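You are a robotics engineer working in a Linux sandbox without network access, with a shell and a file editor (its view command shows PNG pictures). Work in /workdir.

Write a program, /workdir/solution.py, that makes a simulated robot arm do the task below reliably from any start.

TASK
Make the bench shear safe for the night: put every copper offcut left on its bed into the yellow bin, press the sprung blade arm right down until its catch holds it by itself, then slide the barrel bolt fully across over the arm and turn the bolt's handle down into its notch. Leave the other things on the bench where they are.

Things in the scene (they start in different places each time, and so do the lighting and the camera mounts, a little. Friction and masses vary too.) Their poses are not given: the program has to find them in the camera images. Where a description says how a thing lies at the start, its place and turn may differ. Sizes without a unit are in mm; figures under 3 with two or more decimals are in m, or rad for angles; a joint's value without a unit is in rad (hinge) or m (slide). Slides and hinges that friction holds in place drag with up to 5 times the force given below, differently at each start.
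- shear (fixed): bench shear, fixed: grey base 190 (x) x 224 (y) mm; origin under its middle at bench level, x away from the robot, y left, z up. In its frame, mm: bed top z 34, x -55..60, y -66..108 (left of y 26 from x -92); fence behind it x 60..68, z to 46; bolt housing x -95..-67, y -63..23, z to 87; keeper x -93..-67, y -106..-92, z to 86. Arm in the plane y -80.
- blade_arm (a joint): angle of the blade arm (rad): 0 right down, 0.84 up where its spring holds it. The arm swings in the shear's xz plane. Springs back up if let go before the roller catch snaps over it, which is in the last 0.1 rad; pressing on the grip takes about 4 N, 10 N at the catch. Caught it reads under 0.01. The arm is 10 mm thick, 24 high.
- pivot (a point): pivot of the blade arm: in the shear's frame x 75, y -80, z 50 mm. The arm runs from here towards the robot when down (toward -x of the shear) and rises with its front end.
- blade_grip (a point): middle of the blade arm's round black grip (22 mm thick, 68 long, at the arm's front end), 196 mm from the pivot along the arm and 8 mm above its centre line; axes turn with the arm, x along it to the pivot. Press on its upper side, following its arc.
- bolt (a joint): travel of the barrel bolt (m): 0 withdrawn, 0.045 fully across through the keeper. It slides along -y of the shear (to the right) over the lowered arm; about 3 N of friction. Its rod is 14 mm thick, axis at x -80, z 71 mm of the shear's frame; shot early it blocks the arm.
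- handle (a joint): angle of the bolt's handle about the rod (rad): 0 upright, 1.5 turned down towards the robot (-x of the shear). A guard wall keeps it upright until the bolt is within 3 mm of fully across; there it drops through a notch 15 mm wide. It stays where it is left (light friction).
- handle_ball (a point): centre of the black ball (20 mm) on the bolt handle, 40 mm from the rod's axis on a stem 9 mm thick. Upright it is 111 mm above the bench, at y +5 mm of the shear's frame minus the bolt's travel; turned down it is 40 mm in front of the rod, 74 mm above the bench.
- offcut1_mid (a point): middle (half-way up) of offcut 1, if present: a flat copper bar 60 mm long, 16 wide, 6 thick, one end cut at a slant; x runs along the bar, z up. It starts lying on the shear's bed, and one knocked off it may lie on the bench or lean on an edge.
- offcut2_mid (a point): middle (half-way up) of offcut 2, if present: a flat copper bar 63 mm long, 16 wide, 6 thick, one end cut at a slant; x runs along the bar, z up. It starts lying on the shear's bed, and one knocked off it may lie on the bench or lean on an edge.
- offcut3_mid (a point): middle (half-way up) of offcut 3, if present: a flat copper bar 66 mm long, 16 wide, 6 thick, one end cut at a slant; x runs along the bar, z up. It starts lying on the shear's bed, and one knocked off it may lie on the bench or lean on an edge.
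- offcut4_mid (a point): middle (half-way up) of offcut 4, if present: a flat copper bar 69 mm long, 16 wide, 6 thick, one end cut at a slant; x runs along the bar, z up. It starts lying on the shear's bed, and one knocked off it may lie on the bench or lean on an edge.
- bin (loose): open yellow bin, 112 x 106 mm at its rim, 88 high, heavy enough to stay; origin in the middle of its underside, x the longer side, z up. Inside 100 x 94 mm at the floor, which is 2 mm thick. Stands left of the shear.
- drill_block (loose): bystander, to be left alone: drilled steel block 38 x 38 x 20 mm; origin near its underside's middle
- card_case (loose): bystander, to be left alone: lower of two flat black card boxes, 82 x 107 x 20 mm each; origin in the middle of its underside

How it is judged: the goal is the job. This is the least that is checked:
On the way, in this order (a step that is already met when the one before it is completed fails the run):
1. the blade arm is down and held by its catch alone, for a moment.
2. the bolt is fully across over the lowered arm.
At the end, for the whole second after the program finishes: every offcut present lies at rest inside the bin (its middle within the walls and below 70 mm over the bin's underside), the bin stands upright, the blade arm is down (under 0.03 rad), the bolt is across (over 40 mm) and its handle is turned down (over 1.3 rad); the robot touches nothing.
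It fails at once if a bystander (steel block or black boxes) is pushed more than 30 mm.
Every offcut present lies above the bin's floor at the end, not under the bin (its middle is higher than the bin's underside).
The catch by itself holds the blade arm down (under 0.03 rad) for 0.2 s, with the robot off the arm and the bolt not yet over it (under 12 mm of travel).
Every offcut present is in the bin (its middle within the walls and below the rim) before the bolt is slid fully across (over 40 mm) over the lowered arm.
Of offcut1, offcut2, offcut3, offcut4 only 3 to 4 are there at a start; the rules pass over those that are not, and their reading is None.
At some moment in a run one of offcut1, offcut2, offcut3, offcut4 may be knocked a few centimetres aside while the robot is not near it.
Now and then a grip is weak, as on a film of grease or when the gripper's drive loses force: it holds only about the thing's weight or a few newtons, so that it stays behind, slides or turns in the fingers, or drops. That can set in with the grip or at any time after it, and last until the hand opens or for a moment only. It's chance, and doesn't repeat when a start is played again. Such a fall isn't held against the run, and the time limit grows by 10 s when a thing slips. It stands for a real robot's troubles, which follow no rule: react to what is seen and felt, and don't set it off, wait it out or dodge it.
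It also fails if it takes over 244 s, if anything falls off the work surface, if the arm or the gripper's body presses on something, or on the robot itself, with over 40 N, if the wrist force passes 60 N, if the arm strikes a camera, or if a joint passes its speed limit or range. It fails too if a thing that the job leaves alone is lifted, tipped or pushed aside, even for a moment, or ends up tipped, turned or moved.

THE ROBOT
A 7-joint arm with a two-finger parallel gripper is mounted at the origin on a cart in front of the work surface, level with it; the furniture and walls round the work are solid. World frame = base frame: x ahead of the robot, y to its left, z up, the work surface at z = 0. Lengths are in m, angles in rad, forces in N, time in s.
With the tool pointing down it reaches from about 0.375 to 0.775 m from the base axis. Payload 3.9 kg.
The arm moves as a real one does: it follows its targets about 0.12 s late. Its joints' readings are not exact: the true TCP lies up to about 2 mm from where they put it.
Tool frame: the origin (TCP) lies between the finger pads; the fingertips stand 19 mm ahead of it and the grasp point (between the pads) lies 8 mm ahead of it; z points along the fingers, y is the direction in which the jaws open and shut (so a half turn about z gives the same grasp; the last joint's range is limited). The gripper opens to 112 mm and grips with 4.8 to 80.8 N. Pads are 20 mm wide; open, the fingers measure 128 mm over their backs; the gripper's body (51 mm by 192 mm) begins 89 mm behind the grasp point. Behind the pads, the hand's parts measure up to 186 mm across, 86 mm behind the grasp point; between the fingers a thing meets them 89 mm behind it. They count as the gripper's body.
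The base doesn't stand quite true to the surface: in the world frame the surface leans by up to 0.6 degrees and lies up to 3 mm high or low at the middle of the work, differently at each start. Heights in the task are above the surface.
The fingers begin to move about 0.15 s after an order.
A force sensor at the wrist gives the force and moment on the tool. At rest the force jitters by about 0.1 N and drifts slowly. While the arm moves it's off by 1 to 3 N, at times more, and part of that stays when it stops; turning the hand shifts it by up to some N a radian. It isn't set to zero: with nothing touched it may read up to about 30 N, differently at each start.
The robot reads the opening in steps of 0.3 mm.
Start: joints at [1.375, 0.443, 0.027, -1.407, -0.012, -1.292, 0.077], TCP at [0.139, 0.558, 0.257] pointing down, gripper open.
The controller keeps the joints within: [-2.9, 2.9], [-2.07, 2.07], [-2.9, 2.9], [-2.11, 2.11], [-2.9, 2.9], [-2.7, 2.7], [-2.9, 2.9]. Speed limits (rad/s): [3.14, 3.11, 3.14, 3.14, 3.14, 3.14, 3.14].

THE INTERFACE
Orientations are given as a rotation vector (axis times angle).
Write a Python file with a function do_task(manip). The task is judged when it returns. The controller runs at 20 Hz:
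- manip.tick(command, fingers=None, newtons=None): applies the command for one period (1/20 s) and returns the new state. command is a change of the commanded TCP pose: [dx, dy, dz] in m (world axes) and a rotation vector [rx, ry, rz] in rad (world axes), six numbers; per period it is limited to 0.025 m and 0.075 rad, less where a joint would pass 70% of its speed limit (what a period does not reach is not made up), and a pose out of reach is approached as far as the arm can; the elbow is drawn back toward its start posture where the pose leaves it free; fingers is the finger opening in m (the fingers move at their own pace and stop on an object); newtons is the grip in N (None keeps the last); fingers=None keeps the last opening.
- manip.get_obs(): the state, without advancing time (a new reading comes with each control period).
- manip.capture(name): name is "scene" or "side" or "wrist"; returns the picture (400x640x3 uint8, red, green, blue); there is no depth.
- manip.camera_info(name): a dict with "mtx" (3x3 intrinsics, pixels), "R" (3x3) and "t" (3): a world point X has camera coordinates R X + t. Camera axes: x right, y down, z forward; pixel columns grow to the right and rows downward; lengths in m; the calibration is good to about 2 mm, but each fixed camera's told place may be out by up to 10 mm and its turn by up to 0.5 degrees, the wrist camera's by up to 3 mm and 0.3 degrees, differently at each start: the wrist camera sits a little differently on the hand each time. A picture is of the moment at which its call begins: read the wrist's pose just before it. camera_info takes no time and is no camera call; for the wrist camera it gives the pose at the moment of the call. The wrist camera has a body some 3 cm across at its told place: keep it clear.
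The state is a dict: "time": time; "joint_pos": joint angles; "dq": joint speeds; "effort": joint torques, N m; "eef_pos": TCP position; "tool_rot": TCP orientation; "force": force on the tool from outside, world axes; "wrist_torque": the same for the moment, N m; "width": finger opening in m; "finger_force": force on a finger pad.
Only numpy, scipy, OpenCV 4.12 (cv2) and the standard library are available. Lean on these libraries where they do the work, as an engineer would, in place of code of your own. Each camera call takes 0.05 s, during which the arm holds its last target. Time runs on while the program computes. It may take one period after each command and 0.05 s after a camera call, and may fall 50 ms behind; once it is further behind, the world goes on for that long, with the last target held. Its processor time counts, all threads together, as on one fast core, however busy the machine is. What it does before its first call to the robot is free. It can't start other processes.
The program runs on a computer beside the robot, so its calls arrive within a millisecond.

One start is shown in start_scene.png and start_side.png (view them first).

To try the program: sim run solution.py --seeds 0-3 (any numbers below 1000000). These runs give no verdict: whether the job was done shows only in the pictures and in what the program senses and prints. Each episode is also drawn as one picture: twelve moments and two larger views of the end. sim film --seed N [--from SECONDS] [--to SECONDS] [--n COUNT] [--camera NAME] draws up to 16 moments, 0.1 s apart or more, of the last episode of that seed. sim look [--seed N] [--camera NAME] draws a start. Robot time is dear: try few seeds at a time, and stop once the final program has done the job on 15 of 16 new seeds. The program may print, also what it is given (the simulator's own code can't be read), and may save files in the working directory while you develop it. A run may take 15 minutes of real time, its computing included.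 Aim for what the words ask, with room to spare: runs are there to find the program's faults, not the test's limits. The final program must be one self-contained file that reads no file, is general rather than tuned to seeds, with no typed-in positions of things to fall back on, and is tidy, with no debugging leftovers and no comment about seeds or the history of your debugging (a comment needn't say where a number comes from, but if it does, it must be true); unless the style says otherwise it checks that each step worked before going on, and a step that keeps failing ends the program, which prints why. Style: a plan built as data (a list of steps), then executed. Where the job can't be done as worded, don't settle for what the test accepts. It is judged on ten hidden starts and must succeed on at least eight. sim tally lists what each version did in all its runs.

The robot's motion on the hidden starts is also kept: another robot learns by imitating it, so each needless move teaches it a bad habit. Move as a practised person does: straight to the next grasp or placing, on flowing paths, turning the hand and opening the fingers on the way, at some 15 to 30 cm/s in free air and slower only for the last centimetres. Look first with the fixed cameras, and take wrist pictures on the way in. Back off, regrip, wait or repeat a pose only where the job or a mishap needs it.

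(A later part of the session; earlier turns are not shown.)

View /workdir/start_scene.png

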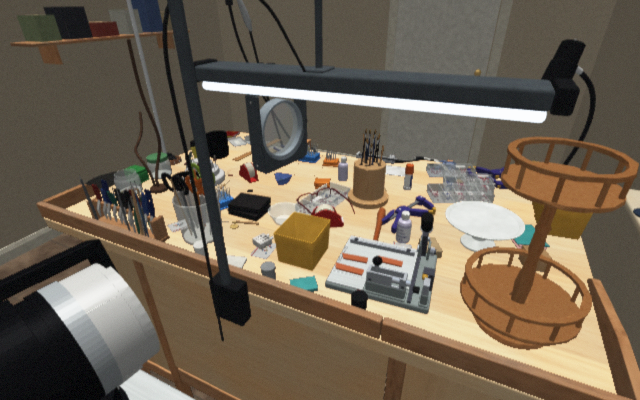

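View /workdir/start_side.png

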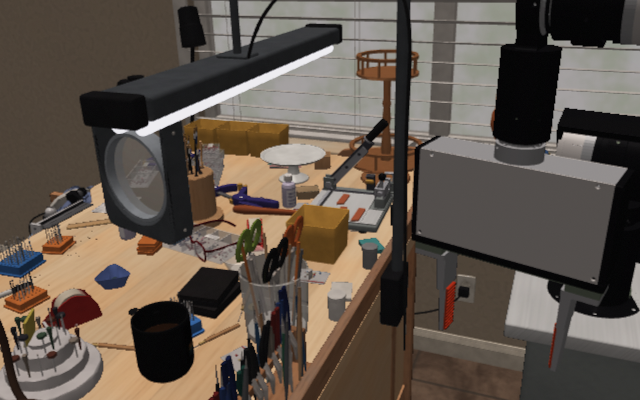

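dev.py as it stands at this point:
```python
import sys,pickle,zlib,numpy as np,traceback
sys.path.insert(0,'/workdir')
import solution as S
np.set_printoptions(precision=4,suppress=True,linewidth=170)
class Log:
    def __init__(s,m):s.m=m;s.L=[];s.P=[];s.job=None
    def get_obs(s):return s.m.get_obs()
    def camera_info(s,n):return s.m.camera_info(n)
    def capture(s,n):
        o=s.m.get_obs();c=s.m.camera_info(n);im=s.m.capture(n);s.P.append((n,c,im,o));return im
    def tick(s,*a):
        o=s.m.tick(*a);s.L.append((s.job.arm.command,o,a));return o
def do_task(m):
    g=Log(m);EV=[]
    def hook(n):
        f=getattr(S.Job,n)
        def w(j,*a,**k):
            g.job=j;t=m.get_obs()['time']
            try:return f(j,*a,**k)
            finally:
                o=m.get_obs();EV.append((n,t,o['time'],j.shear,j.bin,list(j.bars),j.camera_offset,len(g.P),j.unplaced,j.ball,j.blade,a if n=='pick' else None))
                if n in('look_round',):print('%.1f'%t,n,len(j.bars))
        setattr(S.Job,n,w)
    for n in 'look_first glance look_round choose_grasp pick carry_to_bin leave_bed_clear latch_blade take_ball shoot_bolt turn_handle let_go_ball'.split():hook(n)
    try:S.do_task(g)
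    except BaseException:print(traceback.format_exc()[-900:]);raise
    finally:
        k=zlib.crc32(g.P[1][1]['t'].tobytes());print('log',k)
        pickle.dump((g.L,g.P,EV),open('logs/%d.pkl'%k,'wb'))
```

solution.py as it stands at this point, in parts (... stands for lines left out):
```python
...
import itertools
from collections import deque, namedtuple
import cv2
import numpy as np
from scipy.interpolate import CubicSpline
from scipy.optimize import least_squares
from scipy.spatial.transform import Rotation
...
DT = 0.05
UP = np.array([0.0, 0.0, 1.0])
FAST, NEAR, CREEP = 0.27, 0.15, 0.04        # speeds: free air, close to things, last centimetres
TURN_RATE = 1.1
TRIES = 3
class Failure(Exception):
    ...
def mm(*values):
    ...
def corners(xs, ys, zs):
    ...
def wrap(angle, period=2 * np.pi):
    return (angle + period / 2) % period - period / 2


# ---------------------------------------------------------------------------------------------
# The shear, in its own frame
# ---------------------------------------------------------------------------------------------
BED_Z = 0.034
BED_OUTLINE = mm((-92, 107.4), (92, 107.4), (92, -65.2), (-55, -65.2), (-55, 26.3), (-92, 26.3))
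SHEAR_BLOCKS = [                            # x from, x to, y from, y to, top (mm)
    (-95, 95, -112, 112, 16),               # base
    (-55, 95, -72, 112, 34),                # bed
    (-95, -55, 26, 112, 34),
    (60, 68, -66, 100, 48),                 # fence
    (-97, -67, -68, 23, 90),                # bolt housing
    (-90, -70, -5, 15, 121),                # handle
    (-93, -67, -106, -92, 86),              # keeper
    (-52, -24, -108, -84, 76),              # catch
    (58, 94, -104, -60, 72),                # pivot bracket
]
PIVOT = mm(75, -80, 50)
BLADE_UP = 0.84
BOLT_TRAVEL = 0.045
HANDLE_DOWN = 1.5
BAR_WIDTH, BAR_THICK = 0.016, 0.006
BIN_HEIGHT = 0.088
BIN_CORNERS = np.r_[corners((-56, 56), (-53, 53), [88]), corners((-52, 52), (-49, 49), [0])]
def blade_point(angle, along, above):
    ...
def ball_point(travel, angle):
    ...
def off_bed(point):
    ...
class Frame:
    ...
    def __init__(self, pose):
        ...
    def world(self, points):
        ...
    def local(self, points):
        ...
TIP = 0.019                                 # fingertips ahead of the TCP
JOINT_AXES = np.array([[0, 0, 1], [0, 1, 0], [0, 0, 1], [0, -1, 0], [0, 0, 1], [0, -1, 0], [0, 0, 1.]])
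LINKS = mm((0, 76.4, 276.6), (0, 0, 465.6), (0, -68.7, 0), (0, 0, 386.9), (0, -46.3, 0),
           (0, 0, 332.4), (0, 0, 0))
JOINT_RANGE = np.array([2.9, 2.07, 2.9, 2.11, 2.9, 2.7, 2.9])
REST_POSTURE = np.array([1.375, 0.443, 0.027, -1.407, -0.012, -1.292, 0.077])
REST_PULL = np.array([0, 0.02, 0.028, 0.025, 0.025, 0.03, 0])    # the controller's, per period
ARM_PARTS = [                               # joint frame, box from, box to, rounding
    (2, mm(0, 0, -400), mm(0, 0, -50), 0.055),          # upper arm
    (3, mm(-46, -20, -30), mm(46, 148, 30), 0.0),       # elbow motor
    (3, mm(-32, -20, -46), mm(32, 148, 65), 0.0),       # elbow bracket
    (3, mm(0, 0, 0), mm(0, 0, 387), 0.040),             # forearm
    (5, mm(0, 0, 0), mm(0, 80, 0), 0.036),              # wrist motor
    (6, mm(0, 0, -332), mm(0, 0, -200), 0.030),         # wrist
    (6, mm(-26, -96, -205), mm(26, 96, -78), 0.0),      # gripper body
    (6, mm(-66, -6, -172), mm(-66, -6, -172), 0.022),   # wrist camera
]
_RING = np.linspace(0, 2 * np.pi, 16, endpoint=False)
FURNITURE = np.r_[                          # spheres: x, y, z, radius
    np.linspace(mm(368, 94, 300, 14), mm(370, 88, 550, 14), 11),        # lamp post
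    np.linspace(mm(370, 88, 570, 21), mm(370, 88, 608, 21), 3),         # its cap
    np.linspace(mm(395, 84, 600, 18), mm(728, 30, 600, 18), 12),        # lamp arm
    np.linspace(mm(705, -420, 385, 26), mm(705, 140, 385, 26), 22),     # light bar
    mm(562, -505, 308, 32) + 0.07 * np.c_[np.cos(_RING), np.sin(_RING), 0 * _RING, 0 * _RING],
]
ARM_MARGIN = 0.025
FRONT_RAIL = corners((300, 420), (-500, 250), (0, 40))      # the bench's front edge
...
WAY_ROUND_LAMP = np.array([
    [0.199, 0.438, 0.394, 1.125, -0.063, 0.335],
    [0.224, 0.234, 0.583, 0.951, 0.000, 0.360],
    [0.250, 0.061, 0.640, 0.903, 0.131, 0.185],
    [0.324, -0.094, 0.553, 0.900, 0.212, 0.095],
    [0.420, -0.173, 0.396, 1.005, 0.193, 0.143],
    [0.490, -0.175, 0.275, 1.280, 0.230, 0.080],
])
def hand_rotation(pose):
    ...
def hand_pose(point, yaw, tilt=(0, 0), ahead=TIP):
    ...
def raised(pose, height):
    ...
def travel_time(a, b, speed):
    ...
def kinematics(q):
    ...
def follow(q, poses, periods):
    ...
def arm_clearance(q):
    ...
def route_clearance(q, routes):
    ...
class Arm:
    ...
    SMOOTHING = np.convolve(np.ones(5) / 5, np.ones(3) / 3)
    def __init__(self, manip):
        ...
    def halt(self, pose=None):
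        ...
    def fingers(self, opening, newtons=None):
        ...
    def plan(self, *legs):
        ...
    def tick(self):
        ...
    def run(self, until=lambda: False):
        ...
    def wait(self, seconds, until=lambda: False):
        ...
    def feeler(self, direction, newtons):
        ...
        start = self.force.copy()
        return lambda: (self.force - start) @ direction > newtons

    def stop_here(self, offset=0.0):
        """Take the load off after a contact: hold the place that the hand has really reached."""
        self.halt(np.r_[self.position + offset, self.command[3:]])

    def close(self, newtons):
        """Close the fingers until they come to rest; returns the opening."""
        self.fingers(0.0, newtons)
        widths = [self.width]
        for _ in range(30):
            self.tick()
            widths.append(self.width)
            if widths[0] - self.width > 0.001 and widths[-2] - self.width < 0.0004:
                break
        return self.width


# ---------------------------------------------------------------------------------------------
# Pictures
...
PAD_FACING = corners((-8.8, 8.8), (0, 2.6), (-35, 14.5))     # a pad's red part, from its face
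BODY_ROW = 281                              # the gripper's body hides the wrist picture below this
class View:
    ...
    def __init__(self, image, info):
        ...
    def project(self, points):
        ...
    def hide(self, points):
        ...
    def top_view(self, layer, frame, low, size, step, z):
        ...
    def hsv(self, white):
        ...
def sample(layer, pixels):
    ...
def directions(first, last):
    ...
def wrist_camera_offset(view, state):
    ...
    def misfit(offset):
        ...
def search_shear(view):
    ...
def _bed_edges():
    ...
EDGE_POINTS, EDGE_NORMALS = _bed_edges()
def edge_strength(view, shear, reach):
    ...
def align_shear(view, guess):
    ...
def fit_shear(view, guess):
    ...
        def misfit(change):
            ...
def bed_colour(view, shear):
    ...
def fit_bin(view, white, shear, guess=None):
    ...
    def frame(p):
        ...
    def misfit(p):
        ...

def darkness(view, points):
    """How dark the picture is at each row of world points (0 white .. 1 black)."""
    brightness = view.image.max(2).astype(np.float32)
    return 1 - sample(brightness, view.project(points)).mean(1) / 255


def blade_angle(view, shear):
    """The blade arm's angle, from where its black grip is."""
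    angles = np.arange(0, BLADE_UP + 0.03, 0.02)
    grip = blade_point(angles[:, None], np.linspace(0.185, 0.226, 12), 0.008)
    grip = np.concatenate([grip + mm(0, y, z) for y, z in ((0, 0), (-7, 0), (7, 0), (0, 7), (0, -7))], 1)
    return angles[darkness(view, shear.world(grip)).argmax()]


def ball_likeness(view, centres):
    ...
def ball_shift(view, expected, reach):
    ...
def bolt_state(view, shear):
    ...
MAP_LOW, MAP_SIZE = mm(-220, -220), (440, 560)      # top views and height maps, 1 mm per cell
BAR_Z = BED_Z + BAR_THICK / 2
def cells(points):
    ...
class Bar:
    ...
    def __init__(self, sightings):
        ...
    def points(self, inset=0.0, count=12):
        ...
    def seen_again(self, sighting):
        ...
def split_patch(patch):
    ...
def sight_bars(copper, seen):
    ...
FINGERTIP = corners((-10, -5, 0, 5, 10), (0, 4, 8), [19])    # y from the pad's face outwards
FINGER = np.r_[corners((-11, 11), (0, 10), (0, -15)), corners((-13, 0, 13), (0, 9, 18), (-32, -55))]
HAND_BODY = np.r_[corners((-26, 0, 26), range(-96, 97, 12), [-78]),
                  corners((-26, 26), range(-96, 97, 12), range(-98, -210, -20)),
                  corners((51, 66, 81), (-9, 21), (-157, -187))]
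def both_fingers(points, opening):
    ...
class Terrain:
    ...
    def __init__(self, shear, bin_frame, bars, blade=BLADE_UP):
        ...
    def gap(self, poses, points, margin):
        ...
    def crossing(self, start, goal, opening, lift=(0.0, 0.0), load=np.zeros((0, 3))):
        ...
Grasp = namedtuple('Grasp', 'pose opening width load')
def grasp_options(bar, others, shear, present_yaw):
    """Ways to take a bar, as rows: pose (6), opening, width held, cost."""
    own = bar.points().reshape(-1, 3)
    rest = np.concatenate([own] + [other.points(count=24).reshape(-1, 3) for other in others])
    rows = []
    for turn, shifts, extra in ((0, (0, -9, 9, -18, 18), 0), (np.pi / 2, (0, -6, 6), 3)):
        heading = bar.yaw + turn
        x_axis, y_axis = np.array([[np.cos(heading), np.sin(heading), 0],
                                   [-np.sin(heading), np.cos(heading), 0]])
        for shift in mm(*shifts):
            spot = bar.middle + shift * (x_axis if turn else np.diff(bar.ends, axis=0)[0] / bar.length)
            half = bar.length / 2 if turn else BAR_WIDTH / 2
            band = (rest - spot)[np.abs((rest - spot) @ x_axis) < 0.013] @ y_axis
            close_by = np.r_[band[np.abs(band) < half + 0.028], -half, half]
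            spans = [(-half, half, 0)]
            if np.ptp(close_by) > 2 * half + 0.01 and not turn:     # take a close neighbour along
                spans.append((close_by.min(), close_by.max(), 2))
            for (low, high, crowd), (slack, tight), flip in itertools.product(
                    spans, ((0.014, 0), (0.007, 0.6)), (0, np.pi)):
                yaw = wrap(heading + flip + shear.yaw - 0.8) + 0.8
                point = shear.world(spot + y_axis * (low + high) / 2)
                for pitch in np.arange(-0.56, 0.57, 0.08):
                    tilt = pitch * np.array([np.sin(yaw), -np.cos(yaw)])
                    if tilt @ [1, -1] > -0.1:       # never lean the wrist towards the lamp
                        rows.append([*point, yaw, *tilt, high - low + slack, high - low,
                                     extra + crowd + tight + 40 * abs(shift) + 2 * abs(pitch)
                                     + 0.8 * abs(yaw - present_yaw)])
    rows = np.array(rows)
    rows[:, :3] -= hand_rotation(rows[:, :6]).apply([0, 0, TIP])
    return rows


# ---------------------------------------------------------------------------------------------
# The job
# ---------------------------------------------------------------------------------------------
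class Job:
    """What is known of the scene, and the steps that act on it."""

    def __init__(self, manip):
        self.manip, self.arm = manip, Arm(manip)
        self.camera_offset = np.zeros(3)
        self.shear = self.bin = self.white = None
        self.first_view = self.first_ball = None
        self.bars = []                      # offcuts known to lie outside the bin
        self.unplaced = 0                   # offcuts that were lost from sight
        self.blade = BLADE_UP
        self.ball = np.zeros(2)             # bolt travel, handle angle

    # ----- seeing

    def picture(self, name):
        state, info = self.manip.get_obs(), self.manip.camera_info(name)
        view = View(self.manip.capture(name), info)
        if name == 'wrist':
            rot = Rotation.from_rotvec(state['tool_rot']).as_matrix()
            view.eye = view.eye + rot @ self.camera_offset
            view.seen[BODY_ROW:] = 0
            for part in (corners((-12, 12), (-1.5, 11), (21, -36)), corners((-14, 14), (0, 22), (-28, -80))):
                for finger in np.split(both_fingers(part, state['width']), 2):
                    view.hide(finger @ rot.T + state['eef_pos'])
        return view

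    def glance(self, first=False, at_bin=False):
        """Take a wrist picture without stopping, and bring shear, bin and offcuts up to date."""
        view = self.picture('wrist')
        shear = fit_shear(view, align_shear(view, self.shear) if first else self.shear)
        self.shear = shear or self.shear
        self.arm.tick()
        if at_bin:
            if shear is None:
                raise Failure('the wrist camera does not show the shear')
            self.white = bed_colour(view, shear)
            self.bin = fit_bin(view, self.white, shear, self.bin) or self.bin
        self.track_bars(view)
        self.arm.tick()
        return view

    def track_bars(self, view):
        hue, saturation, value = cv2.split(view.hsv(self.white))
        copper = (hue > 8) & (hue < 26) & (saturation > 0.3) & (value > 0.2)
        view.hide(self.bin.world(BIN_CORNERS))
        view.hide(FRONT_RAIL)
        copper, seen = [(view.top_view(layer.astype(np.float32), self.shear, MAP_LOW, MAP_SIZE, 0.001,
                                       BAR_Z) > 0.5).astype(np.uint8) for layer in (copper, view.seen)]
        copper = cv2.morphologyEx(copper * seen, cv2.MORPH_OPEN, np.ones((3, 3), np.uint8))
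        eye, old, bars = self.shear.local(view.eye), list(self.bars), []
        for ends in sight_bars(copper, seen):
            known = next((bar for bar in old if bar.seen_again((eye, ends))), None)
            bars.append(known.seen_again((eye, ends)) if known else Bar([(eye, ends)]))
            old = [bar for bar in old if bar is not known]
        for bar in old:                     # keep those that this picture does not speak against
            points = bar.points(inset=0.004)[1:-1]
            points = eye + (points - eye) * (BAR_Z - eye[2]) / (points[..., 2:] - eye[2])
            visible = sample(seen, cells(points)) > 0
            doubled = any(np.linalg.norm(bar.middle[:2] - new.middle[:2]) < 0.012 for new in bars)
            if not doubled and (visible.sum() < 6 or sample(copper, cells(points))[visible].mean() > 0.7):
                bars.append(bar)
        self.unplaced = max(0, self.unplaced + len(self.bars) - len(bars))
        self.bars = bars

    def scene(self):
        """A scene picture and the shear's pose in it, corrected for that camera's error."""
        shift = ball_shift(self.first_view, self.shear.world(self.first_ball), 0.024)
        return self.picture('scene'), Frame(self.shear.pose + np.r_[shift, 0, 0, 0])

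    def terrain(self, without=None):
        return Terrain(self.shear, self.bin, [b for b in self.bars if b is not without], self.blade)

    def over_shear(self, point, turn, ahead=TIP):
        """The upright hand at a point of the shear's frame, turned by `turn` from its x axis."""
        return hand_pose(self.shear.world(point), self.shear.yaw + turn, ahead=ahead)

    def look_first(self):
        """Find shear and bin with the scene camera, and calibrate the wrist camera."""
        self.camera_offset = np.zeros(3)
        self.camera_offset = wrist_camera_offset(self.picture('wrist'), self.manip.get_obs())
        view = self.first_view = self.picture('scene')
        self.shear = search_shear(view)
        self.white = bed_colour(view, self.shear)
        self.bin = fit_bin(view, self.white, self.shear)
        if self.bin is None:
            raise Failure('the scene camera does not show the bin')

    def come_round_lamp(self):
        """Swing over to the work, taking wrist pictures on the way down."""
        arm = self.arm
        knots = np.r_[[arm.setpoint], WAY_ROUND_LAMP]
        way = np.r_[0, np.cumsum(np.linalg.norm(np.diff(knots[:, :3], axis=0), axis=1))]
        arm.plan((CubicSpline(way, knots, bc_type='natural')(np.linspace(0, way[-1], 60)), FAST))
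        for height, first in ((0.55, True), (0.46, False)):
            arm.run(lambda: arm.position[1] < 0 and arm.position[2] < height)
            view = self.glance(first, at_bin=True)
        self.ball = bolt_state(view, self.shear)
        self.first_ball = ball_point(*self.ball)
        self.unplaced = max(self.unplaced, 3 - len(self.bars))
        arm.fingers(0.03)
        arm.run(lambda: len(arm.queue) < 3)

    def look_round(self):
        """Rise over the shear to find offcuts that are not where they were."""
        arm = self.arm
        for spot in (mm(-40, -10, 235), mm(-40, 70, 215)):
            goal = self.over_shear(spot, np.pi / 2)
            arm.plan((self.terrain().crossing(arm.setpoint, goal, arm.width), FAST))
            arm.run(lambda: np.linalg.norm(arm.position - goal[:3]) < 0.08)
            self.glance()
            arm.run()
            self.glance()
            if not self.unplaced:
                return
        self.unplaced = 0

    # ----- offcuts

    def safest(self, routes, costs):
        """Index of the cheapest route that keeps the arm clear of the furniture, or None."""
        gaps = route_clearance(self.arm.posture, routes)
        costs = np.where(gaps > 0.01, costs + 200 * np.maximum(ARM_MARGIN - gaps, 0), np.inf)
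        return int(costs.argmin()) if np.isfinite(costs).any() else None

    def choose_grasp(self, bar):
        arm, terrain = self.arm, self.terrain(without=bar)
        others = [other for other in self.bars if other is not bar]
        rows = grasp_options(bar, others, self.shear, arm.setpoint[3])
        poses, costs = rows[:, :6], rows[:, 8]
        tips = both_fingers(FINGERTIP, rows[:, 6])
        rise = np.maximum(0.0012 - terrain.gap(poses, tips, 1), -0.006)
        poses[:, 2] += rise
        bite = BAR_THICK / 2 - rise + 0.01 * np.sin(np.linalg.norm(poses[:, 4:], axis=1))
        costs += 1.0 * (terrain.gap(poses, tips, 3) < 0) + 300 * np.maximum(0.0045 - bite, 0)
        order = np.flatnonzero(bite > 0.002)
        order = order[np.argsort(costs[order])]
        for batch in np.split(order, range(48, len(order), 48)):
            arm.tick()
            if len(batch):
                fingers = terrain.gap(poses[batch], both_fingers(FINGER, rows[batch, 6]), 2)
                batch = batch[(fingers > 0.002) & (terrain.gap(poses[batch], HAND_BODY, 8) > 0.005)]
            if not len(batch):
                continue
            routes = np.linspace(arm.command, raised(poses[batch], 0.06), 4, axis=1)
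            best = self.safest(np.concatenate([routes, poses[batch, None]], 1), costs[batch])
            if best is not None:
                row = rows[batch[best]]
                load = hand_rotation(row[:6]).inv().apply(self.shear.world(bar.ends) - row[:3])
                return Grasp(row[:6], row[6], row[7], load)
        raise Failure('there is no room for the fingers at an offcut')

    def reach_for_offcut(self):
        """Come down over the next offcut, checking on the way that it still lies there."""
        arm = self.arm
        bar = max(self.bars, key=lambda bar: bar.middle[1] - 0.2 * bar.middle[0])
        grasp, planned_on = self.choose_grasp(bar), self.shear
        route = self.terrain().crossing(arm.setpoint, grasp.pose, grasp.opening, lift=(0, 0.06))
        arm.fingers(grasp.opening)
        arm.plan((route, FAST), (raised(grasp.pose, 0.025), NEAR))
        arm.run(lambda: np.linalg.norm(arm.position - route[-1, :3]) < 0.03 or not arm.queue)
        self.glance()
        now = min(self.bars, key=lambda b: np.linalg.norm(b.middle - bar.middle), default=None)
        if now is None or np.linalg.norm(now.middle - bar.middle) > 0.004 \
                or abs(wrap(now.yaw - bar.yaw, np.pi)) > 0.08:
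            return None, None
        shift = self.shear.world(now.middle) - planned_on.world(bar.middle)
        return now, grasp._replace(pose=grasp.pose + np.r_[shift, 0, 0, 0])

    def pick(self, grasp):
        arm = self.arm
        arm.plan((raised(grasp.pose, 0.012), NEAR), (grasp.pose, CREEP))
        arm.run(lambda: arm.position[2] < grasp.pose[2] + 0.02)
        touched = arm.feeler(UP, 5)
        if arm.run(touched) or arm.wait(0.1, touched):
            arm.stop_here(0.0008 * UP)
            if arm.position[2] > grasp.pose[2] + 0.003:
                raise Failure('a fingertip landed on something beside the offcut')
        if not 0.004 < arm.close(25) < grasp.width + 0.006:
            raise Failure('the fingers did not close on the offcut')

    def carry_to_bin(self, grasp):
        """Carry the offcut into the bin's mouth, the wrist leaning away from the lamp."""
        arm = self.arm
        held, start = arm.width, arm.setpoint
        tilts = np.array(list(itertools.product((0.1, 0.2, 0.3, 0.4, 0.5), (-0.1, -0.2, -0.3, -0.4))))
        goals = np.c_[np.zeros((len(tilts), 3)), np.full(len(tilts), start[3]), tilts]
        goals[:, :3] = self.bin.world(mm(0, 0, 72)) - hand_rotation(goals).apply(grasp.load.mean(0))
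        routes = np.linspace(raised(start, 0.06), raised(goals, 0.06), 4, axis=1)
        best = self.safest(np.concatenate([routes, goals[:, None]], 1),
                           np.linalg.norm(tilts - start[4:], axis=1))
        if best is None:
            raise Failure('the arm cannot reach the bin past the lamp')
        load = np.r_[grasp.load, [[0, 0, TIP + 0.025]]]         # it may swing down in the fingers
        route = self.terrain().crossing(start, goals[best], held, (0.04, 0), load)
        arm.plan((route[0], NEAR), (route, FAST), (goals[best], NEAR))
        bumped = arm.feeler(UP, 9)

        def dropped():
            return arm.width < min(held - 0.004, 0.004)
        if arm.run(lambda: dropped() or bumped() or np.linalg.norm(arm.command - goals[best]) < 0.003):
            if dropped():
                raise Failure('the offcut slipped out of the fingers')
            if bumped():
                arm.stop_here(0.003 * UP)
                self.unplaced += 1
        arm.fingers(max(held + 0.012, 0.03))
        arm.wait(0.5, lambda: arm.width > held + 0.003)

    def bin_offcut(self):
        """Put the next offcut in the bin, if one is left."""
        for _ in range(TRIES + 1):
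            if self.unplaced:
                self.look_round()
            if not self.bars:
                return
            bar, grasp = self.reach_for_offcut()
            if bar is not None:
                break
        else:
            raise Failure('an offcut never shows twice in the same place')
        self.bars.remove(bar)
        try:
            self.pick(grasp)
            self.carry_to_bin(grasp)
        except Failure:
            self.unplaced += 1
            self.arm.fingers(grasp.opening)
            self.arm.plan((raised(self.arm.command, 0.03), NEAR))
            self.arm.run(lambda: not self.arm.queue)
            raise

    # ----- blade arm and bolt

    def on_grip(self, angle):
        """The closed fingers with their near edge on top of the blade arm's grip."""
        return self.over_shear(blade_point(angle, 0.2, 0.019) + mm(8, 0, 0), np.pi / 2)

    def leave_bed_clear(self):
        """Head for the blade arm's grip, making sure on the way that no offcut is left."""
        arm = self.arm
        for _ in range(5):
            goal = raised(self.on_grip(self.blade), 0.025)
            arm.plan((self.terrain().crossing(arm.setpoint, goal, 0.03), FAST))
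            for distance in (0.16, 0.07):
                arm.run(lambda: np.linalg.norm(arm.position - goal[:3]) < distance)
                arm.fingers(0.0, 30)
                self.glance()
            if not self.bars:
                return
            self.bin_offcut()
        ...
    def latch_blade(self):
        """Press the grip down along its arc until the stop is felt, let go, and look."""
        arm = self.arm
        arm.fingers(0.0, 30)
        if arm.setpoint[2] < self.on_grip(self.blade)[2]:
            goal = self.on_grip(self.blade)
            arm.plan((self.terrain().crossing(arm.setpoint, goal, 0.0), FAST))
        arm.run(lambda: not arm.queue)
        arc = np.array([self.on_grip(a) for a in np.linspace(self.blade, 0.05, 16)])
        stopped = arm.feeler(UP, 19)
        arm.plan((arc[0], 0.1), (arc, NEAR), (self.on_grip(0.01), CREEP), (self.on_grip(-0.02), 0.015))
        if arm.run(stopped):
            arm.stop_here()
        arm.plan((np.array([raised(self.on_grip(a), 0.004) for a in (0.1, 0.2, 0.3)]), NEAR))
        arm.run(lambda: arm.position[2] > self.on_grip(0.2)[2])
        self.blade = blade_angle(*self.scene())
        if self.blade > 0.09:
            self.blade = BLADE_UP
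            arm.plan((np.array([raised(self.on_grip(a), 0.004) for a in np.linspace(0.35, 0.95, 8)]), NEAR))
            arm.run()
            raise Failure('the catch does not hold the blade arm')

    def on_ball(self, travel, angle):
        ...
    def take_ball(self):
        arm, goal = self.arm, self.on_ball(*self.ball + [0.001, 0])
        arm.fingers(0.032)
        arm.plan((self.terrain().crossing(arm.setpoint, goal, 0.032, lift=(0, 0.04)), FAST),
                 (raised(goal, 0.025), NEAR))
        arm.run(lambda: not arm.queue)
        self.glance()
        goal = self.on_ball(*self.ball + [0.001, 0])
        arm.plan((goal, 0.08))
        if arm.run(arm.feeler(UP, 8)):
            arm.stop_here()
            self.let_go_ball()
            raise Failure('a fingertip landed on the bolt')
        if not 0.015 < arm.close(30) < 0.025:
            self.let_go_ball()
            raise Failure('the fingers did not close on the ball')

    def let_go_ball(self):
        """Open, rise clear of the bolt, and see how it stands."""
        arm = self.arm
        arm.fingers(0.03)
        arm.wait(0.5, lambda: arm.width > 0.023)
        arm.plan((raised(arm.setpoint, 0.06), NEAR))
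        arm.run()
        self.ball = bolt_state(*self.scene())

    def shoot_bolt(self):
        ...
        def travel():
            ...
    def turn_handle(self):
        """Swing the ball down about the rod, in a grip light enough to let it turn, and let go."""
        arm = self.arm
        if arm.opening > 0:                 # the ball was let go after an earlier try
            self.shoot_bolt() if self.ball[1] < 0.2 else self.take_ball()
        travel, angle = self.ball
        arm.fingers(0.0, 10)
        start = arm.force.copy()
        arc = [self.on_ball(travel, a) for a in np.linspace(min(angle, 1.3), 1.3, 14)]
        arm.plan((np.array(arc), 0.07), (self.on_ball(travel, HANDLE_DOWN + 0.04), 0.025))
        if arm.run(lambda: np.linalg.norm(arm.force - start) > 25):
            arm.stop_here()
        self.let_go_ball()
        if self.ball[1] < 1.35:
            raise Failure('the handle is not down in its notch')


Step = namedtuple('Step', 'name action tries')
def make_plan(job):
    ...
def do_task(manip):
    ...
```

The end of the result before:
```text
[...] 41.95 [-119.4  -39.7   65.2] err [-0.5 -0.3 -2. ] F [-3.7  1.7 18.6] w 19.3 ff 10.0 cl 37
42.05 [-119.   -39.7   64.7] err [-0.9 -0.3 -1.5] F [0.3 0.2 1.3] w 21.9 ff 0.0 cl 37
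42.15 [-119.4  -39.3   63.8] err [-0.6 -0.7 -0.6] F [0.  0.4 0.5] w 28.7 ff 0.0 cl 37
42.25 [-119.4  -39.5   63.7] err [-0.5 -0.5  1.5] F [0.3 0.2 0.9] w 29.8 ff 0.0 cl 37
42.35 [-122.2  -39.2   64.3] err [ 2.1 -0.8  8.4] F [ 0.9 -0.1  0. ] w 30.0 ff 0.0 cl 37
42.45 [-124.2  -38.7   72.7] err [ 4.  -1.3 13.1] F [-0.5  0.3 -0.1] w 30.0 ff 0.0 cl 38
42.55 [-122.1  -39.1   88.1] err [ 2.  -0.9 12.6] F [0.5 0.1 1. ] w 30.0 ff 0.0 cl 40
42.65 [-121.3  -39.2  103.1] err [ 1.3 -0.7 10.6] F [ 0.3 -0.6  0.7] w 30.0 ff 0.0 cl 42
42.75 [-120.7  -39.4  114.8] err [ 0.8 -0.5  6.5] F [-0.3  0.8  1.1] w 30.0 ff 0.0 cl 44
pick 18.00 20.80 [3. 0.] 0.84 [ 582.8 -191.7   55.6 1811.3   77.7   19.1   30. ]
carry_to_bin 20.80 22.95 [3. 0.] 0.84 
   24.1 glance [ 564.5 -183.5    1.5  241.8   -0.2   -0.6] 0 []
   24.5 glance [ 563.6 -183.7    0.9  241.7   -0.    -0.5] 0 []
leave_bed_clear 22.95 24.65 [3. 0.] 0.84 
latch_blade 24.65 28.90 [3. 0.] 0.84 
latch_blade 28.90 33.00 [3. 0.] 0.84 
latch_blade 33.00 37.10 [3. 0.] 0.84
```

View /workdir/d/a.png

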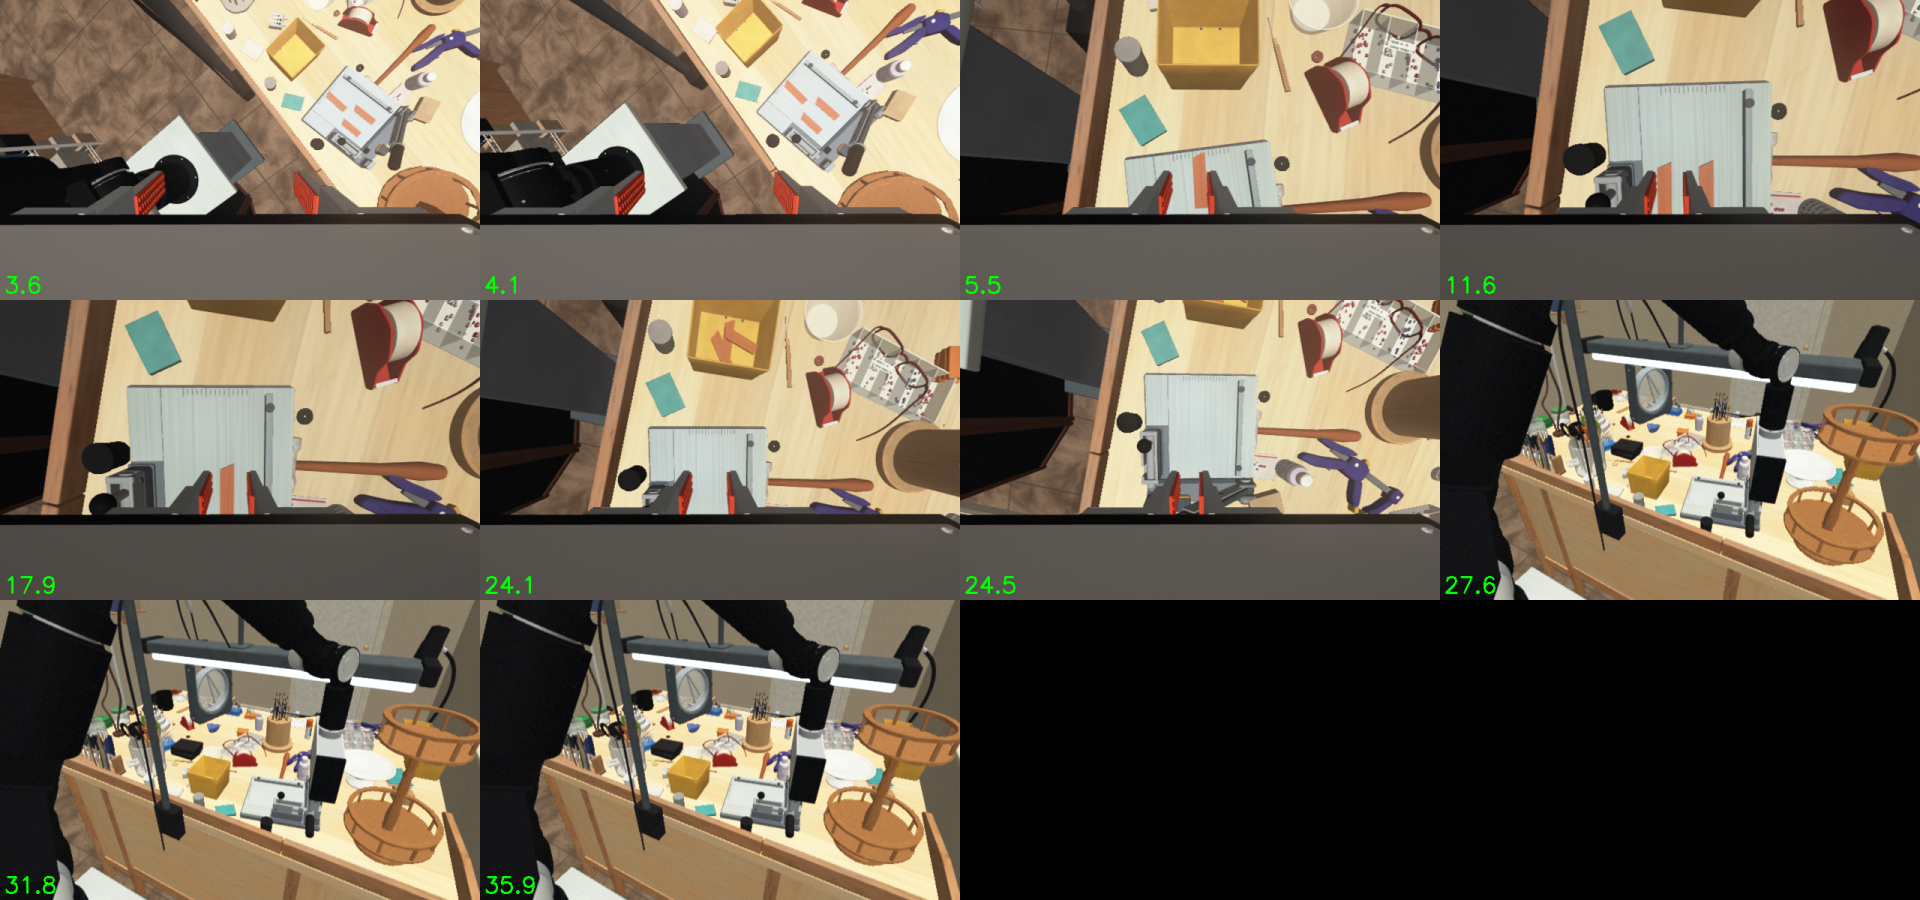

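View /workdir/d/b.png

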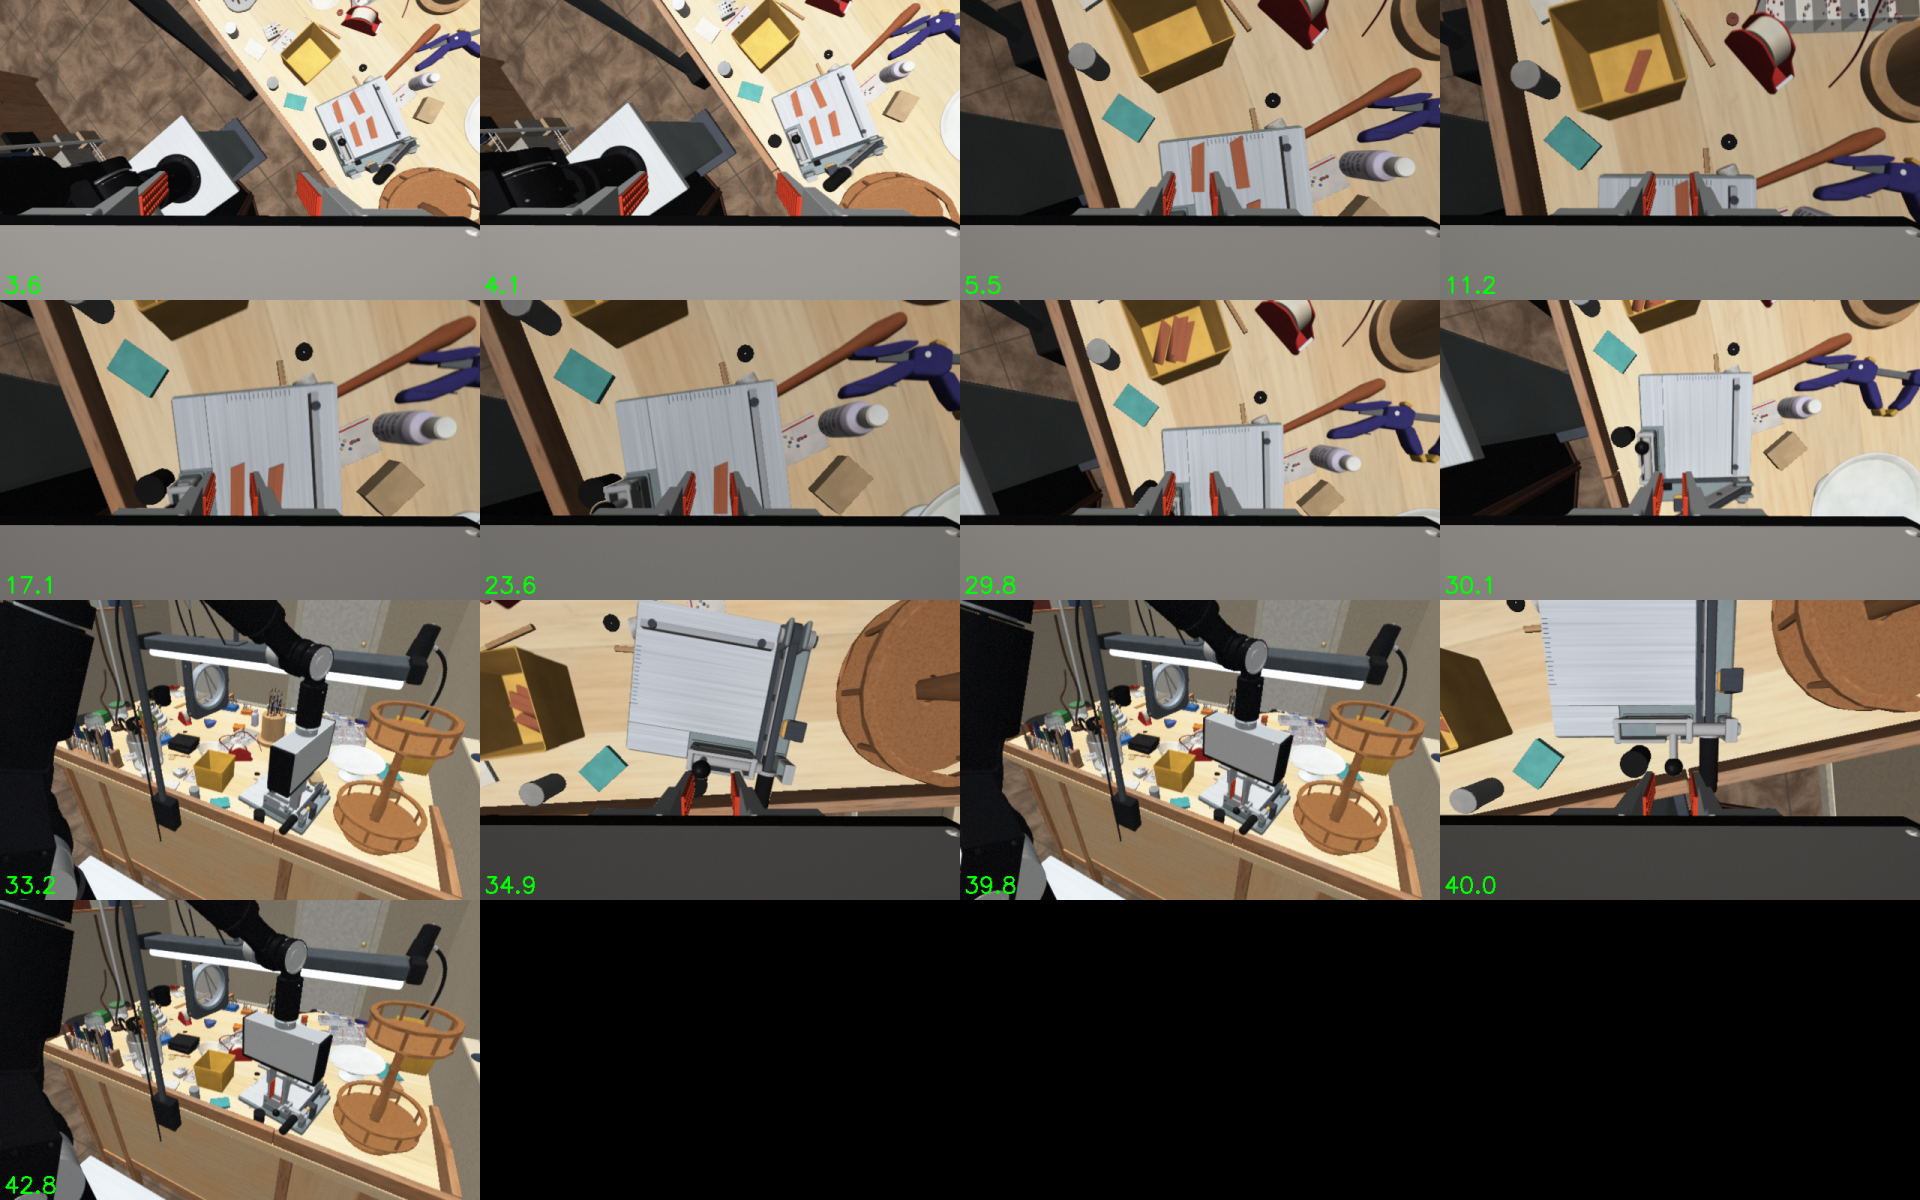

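```bash
cd /workdir; python3 - <<'E'
s=open('solution.py').read()
def rep(a,b):
    global s
    assert a in s,a
    s=s.replace(a,b)
def between(a,b,new):
    global s
    i=s.index(a);j=s.index(b,i);s=s[:i]+new+s[j:]
rep("mm((-92, 107.4), (92, 107.4), (92, -65.2), (-55, -65.2), (-55, 26.3), (-92, 26.3))","mm((-92.5, 108), (92.5, 108), (92.5, -65.6), (-55.2, -65.6), (-55.2, 26.3), (-92.5, 26.3))")
rep('''def blade_angle(view, shear):
    """The blade arm's angle, from where its black grip is."""
    angles = np.arange(0, BLADE_UP + 0.03, 0.02)''','''def blade_angle(view, shear, most):
    """The blade arm's angle, up to `most`, from where its black grip is."""
    angles = np.arange(0, most, 0.02)''')
rep("rise = np.maximum(0.0012 - terrain","rise = np.maximum(0.0007 - terrain")
between("    def close(self","# ------",'''    def close(self, newtons):
        """Close the fingers until they press on something or meet; returns the opening."""
        self.fingers(0.0, newtons)
        self.wait(0.4, lambda: self.state['finger_force'] == 0)
        self.wait(0.7, lambda: self.state['finger_force'] > 0.5 * newtons or self.width < 0.002)
        return self.width


''')
rep("        self.wait(0.4, lambda: self.state['finger_force'] == 0)\n","")
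between("    def pick(self","    # ----- blade arm",'''    def pick(self, grasp):
        """Go down until the fingertips all but touch what the offcut lies on, and close."""
        arm = self.arm
        goal = raised(grasp.pose, -self.extra_depth)
        arm.plan((raised(grasp.pose, 0.01), NEAR), (goal, CREEP))
        arm.run(lambda: arm.position[2] < grasp.pose[2] + 0.02)
        touched = arm.feeler(UP, 4)
        arm.run(touched)
        arm.wait(0.3, lambda: touched() or arm.position[2] < goal[2] + 0.0012)
        if touched():
            arm.stop_here(0.0006 * UP)
            if arm.position[2] > grasp.pose[2] + 0.0025:
                raise Failure('a fingertip landed on something at the offcut')
        if not 0.004 < arm.close(25) < grasp.width + 0.006:
            raise Failure('the fingers did not close on the offcut')

    def carry_to_bin(self, grasp):
        """Carry the offcut into the bin's mouth, the wrist leaning away from the lamp."""
        arm = self.arm
        held, start = arm.width, arm.setpoint
        tilts = np.array(list(itertools.product((0.1, 0.2, 0.3, 0.4, 0.5), (-0.1, -0.2, -0.3, -0.4))))
        goals = np.c_[np.zeros((len(tilts), 3)), np.full(len(tilts), start[3]), tilts]
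        goals[:, :3] = self.bin.world(mm(0, 0, 72)) - hand_rotation(goals).apply(grasp.load.mean(0))
        routes = np.linspace(raised(start, 0.06), raised(goals, 0.06), 4, axis=1)
        best = self.safest(np.concatenate([routes, goals[:, None]], 1),
                           np.linalg.norm(tilts - start[4:], axis=1))
        if best is None:
            raise Failure('the arm cannot reach the bin past the lamp')
        goal = goals[best]
        load = np.r_[grasp.load, [[0, 0, TIP + 0.025]]]         # it may swing down in the fingers
        route = self.terrain().crossing(start, goal, held, (0.04, 0), load)
        arm.plan((route[0], NEAR), (route, FAST), (goal, NEAR))

        def dropped():
            return arm.width < 0.004
        arm.run(lambda: dropped() or np.linalg.norm(arm.position[:2] - goal[:2]) < 0.015)
        if dropped():
            arm.halt()
            raise Failure('the offcut slipped out of the fingers')
        bumped = arm.feeler(UP, 7)
        arm.run(lambda: bumped() or np.linalg.norm(arm.command - goal) < 0.01)
        if bumped():
            arm.stop_here(0.003 * UP)
            self.unplaced += 1              # it may have met the rim: look for it afterwards
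        arm.fingers(max(held + 0.012, 0.03))
        arm.wait(0.5, lambda: arm.width > held + 0.001)

    def bin_offcut(self):
        """Put the next offcut in the bin, if one is left."""
        arm = self.arm
        for _ in range(TRIES + 1):
            if self.unplaced:
                self.look_round()
            if not self.bars:
                return
            bar, grasp = self.reach_for_offcut()
            if bar is not None:
                break
        else:
            raise Failure('an offcut never shows twice in the same place')
        self.bars.remove(bar)
        try:
            self.pick(grasp)
            self.carry_to_bin(grasp)
        except Failure:
            if arm.width < 0.004 and np.linalg.norm(arm.position - grasp.pose[:3]) < 0.025:
                self.bars.append(bar)       # it stayed behind: take it deeper next time
                self.extra_depth = 0.001
            else:
                self.unplaced += 1
            arm.fingers(grasp.opening)
            arm.wait(0.3, lambda: arm.width < 0.004 or arm.width > grasp.width + 0.002)
            arm.plan((raised(arm.command, 0.04), NEAR))
            arm.run(lambda: not arm.queue)
            raise

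''')
rep("        self.blade = BLADE_UP\n        self.ball","        self.extra_depth = 0.0\n        self.blade = BLADE_UP\n        self.ball")
rep('''        self.unplaced = 0

    # ----- offcuts''','''        print('An offcut that was lost from sight shows nowhere outside the bin.')
        self.unplaced = 0

    # ----- offcuts''')
between("        arc = np.array([self.on_grip(a) for a in np.linspace(self.blade","        if self.blade > 0.09",'''        arc = np.array([self.on_grip(a) for a in np.linspace(self.blade, 0.06, 16)])
        stopped = arm.feeler(UP, 18)
        arm.plan((arc[0], 0.1), (arc, NEAR), (self.on_grip(-0.03), CREEP))
        arm.run(lambda: stopped() or arm.position[2] < self.on_grip(0.005)[2])
        arm.halt()
        arm.plan((np.array([self.on_grip(a) for a in (0.1, 0.2, 0.3, 0.35)]), NEAR))
        arm.run(lambda: arm.position[2] > self.on_grip(0.17)[2])
        self.blade = blade_angle(*self.scene(), most=0.25)
''')
rep("np.linspace(0.35, 0.95, 8)","np.linspace(0.4, 0.95, 8)")
rep("if not 0.015 < arm.close(30) < 0.025:","self.unloaded = arm.force.copy()\n        if not 0.015 < arm.close(18) < 0.025:")
rep("        self.ball = np.zeros(2)             # bolt travel, handle angle\n","        self.ball = np.zeros(2)             # bolt travel, handle angle\n        self.unloaded = None                # the force reading just before the ball was gripped\n")
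between("        arm.fingers(0.0, 10)","        self.let_go_ball()\n        if self.ball[1] < 1.35",'''        arm.fingers(0.0, 8)
        arc = [self.on_ball(travel, a) for a in np.linspace(min(angle, 1.4), 1.4, 14)]
        arm.plan((np.array(arc), 0.07), (self.on_ball(travel, HANDLE_DOWN + 0.2), 0.025))

        def down():
            push, height = arm.force - self.unloaded, arm.position[2]
            return (height < self.on_ball(travel, HANDLE_DOWN + 0.02)[2] or np.linalg.norm(push) > 30
                    or (height < self.on_ball(travel, 1.4)[2] and push[2] > 10))
        arm.run(down) or arm.wait(0.6, down)
        arm.stop_here()
''')
rep("arm.wait(0.5, lambda: arm.width > 0.023)","arm.wait(0.5, lambda: arm.width > 0.021)")
open('solution.py','w').write(s)
E
python3 -c "
from solution import *
import pickle
print(arm_clearance(pickle.load(open('d/s7.pkl','rb'))[0][-1][1]['joint_pos'][None]))"
sim run dev.py --seeds 0-5
```

```text
[-0.00166971]
seed 0: ran (32.9 s)
  peaks (forces smoothed over 0.04 s; joint_speed as a share of its limit): {'wrist_N': 23.39, 'joint_speed': 0.36}
  printed:
    Done: offcuts binned, blade arm latched, bolt across, handle down.
    log 87704176
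seed 1: ran (29.6 s)
  peaks (forces smoothed over 0.04 s; joint_speed as a share of its limit): {'wrist_N': 27.06, 'joint_speed': 0.36}
  printed:
    Done: offcuts binned, blade arm latched, bolt across, handle down.
    log 178431585
seed 2: ran (37.6 s)
  peaks (forces smoothed over 0.04 s; joint_speed as a share of its limit): {'wrist_N': 22.77, 'joint_speed': 0.36}
  printed:
    bin offcut 4 (if there is one): the offcut slipped out of the fingers
    20.3 look_round 1
    Done: offcuts binned, blade arm latched, bolt across, handle down.
    log 3459348712
seed 3: ran (32.15 s)
  peaks (forces smoothed over 0.04 s; joint_speed as a share of its limit): {'wrist_N': 36.81, 'joint_speed': 0.36}
  printed:
    bin offcut 3 (if there is one): the offcut slipped out of the fingers
    Done: offcuts binned, blade arm latched, bolt across, handle down.
    log 1004920889
seed 4: ran (9.25 s)
  peaks (forces smoothed over 0.04 s; joint_speed as a share of its limit): {'wrist_N': 1.78, 'joint_speed': 0.32}
  printed:
    4.5 look_round 4
    bin offcut 1 (if there is one): there is no room for the fingers at an offcut
    bin offcut 1 (if there is one): there is no room for the fingers at an offcut
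    bin offcut 1 (if there is one): there is no room for the fingers at an offcut
    bin offcut 1 (if there is one): there is no room for the fingers at an offcut
    bin offcut 1 (if there is one): there is no room for the fingers at an offcut
    Stopped: could not bin offcut 1 (if there is one).
    log 4093299574
seed 5: ran (29.0 s)
  peaks (forces smoothed over 0.04 s; joint_speed as a share of its limit): {'wrist_N': 23.68, 'joint_speed': 0.36}
  printed:
    Done: offcuts binned, blade arm latched, bolt across, handle down.
    log 4051495264
seed 0 drawn, picture: /workdir/pics/film_43_0.png
seed 1 drawn, picture: /workdir/pics/film_43_1.png
seed 2 drawn, picture: /workdir/pics/film_43_2.png
seed 3 drawn, picture: /workdir/pics/film_43_3.png
seed 4 drawn, picture: /workdir/pics/film_43_4.png
seed 5 drawn, picture: /workdir/pics/film_43_5.png
6 run
```

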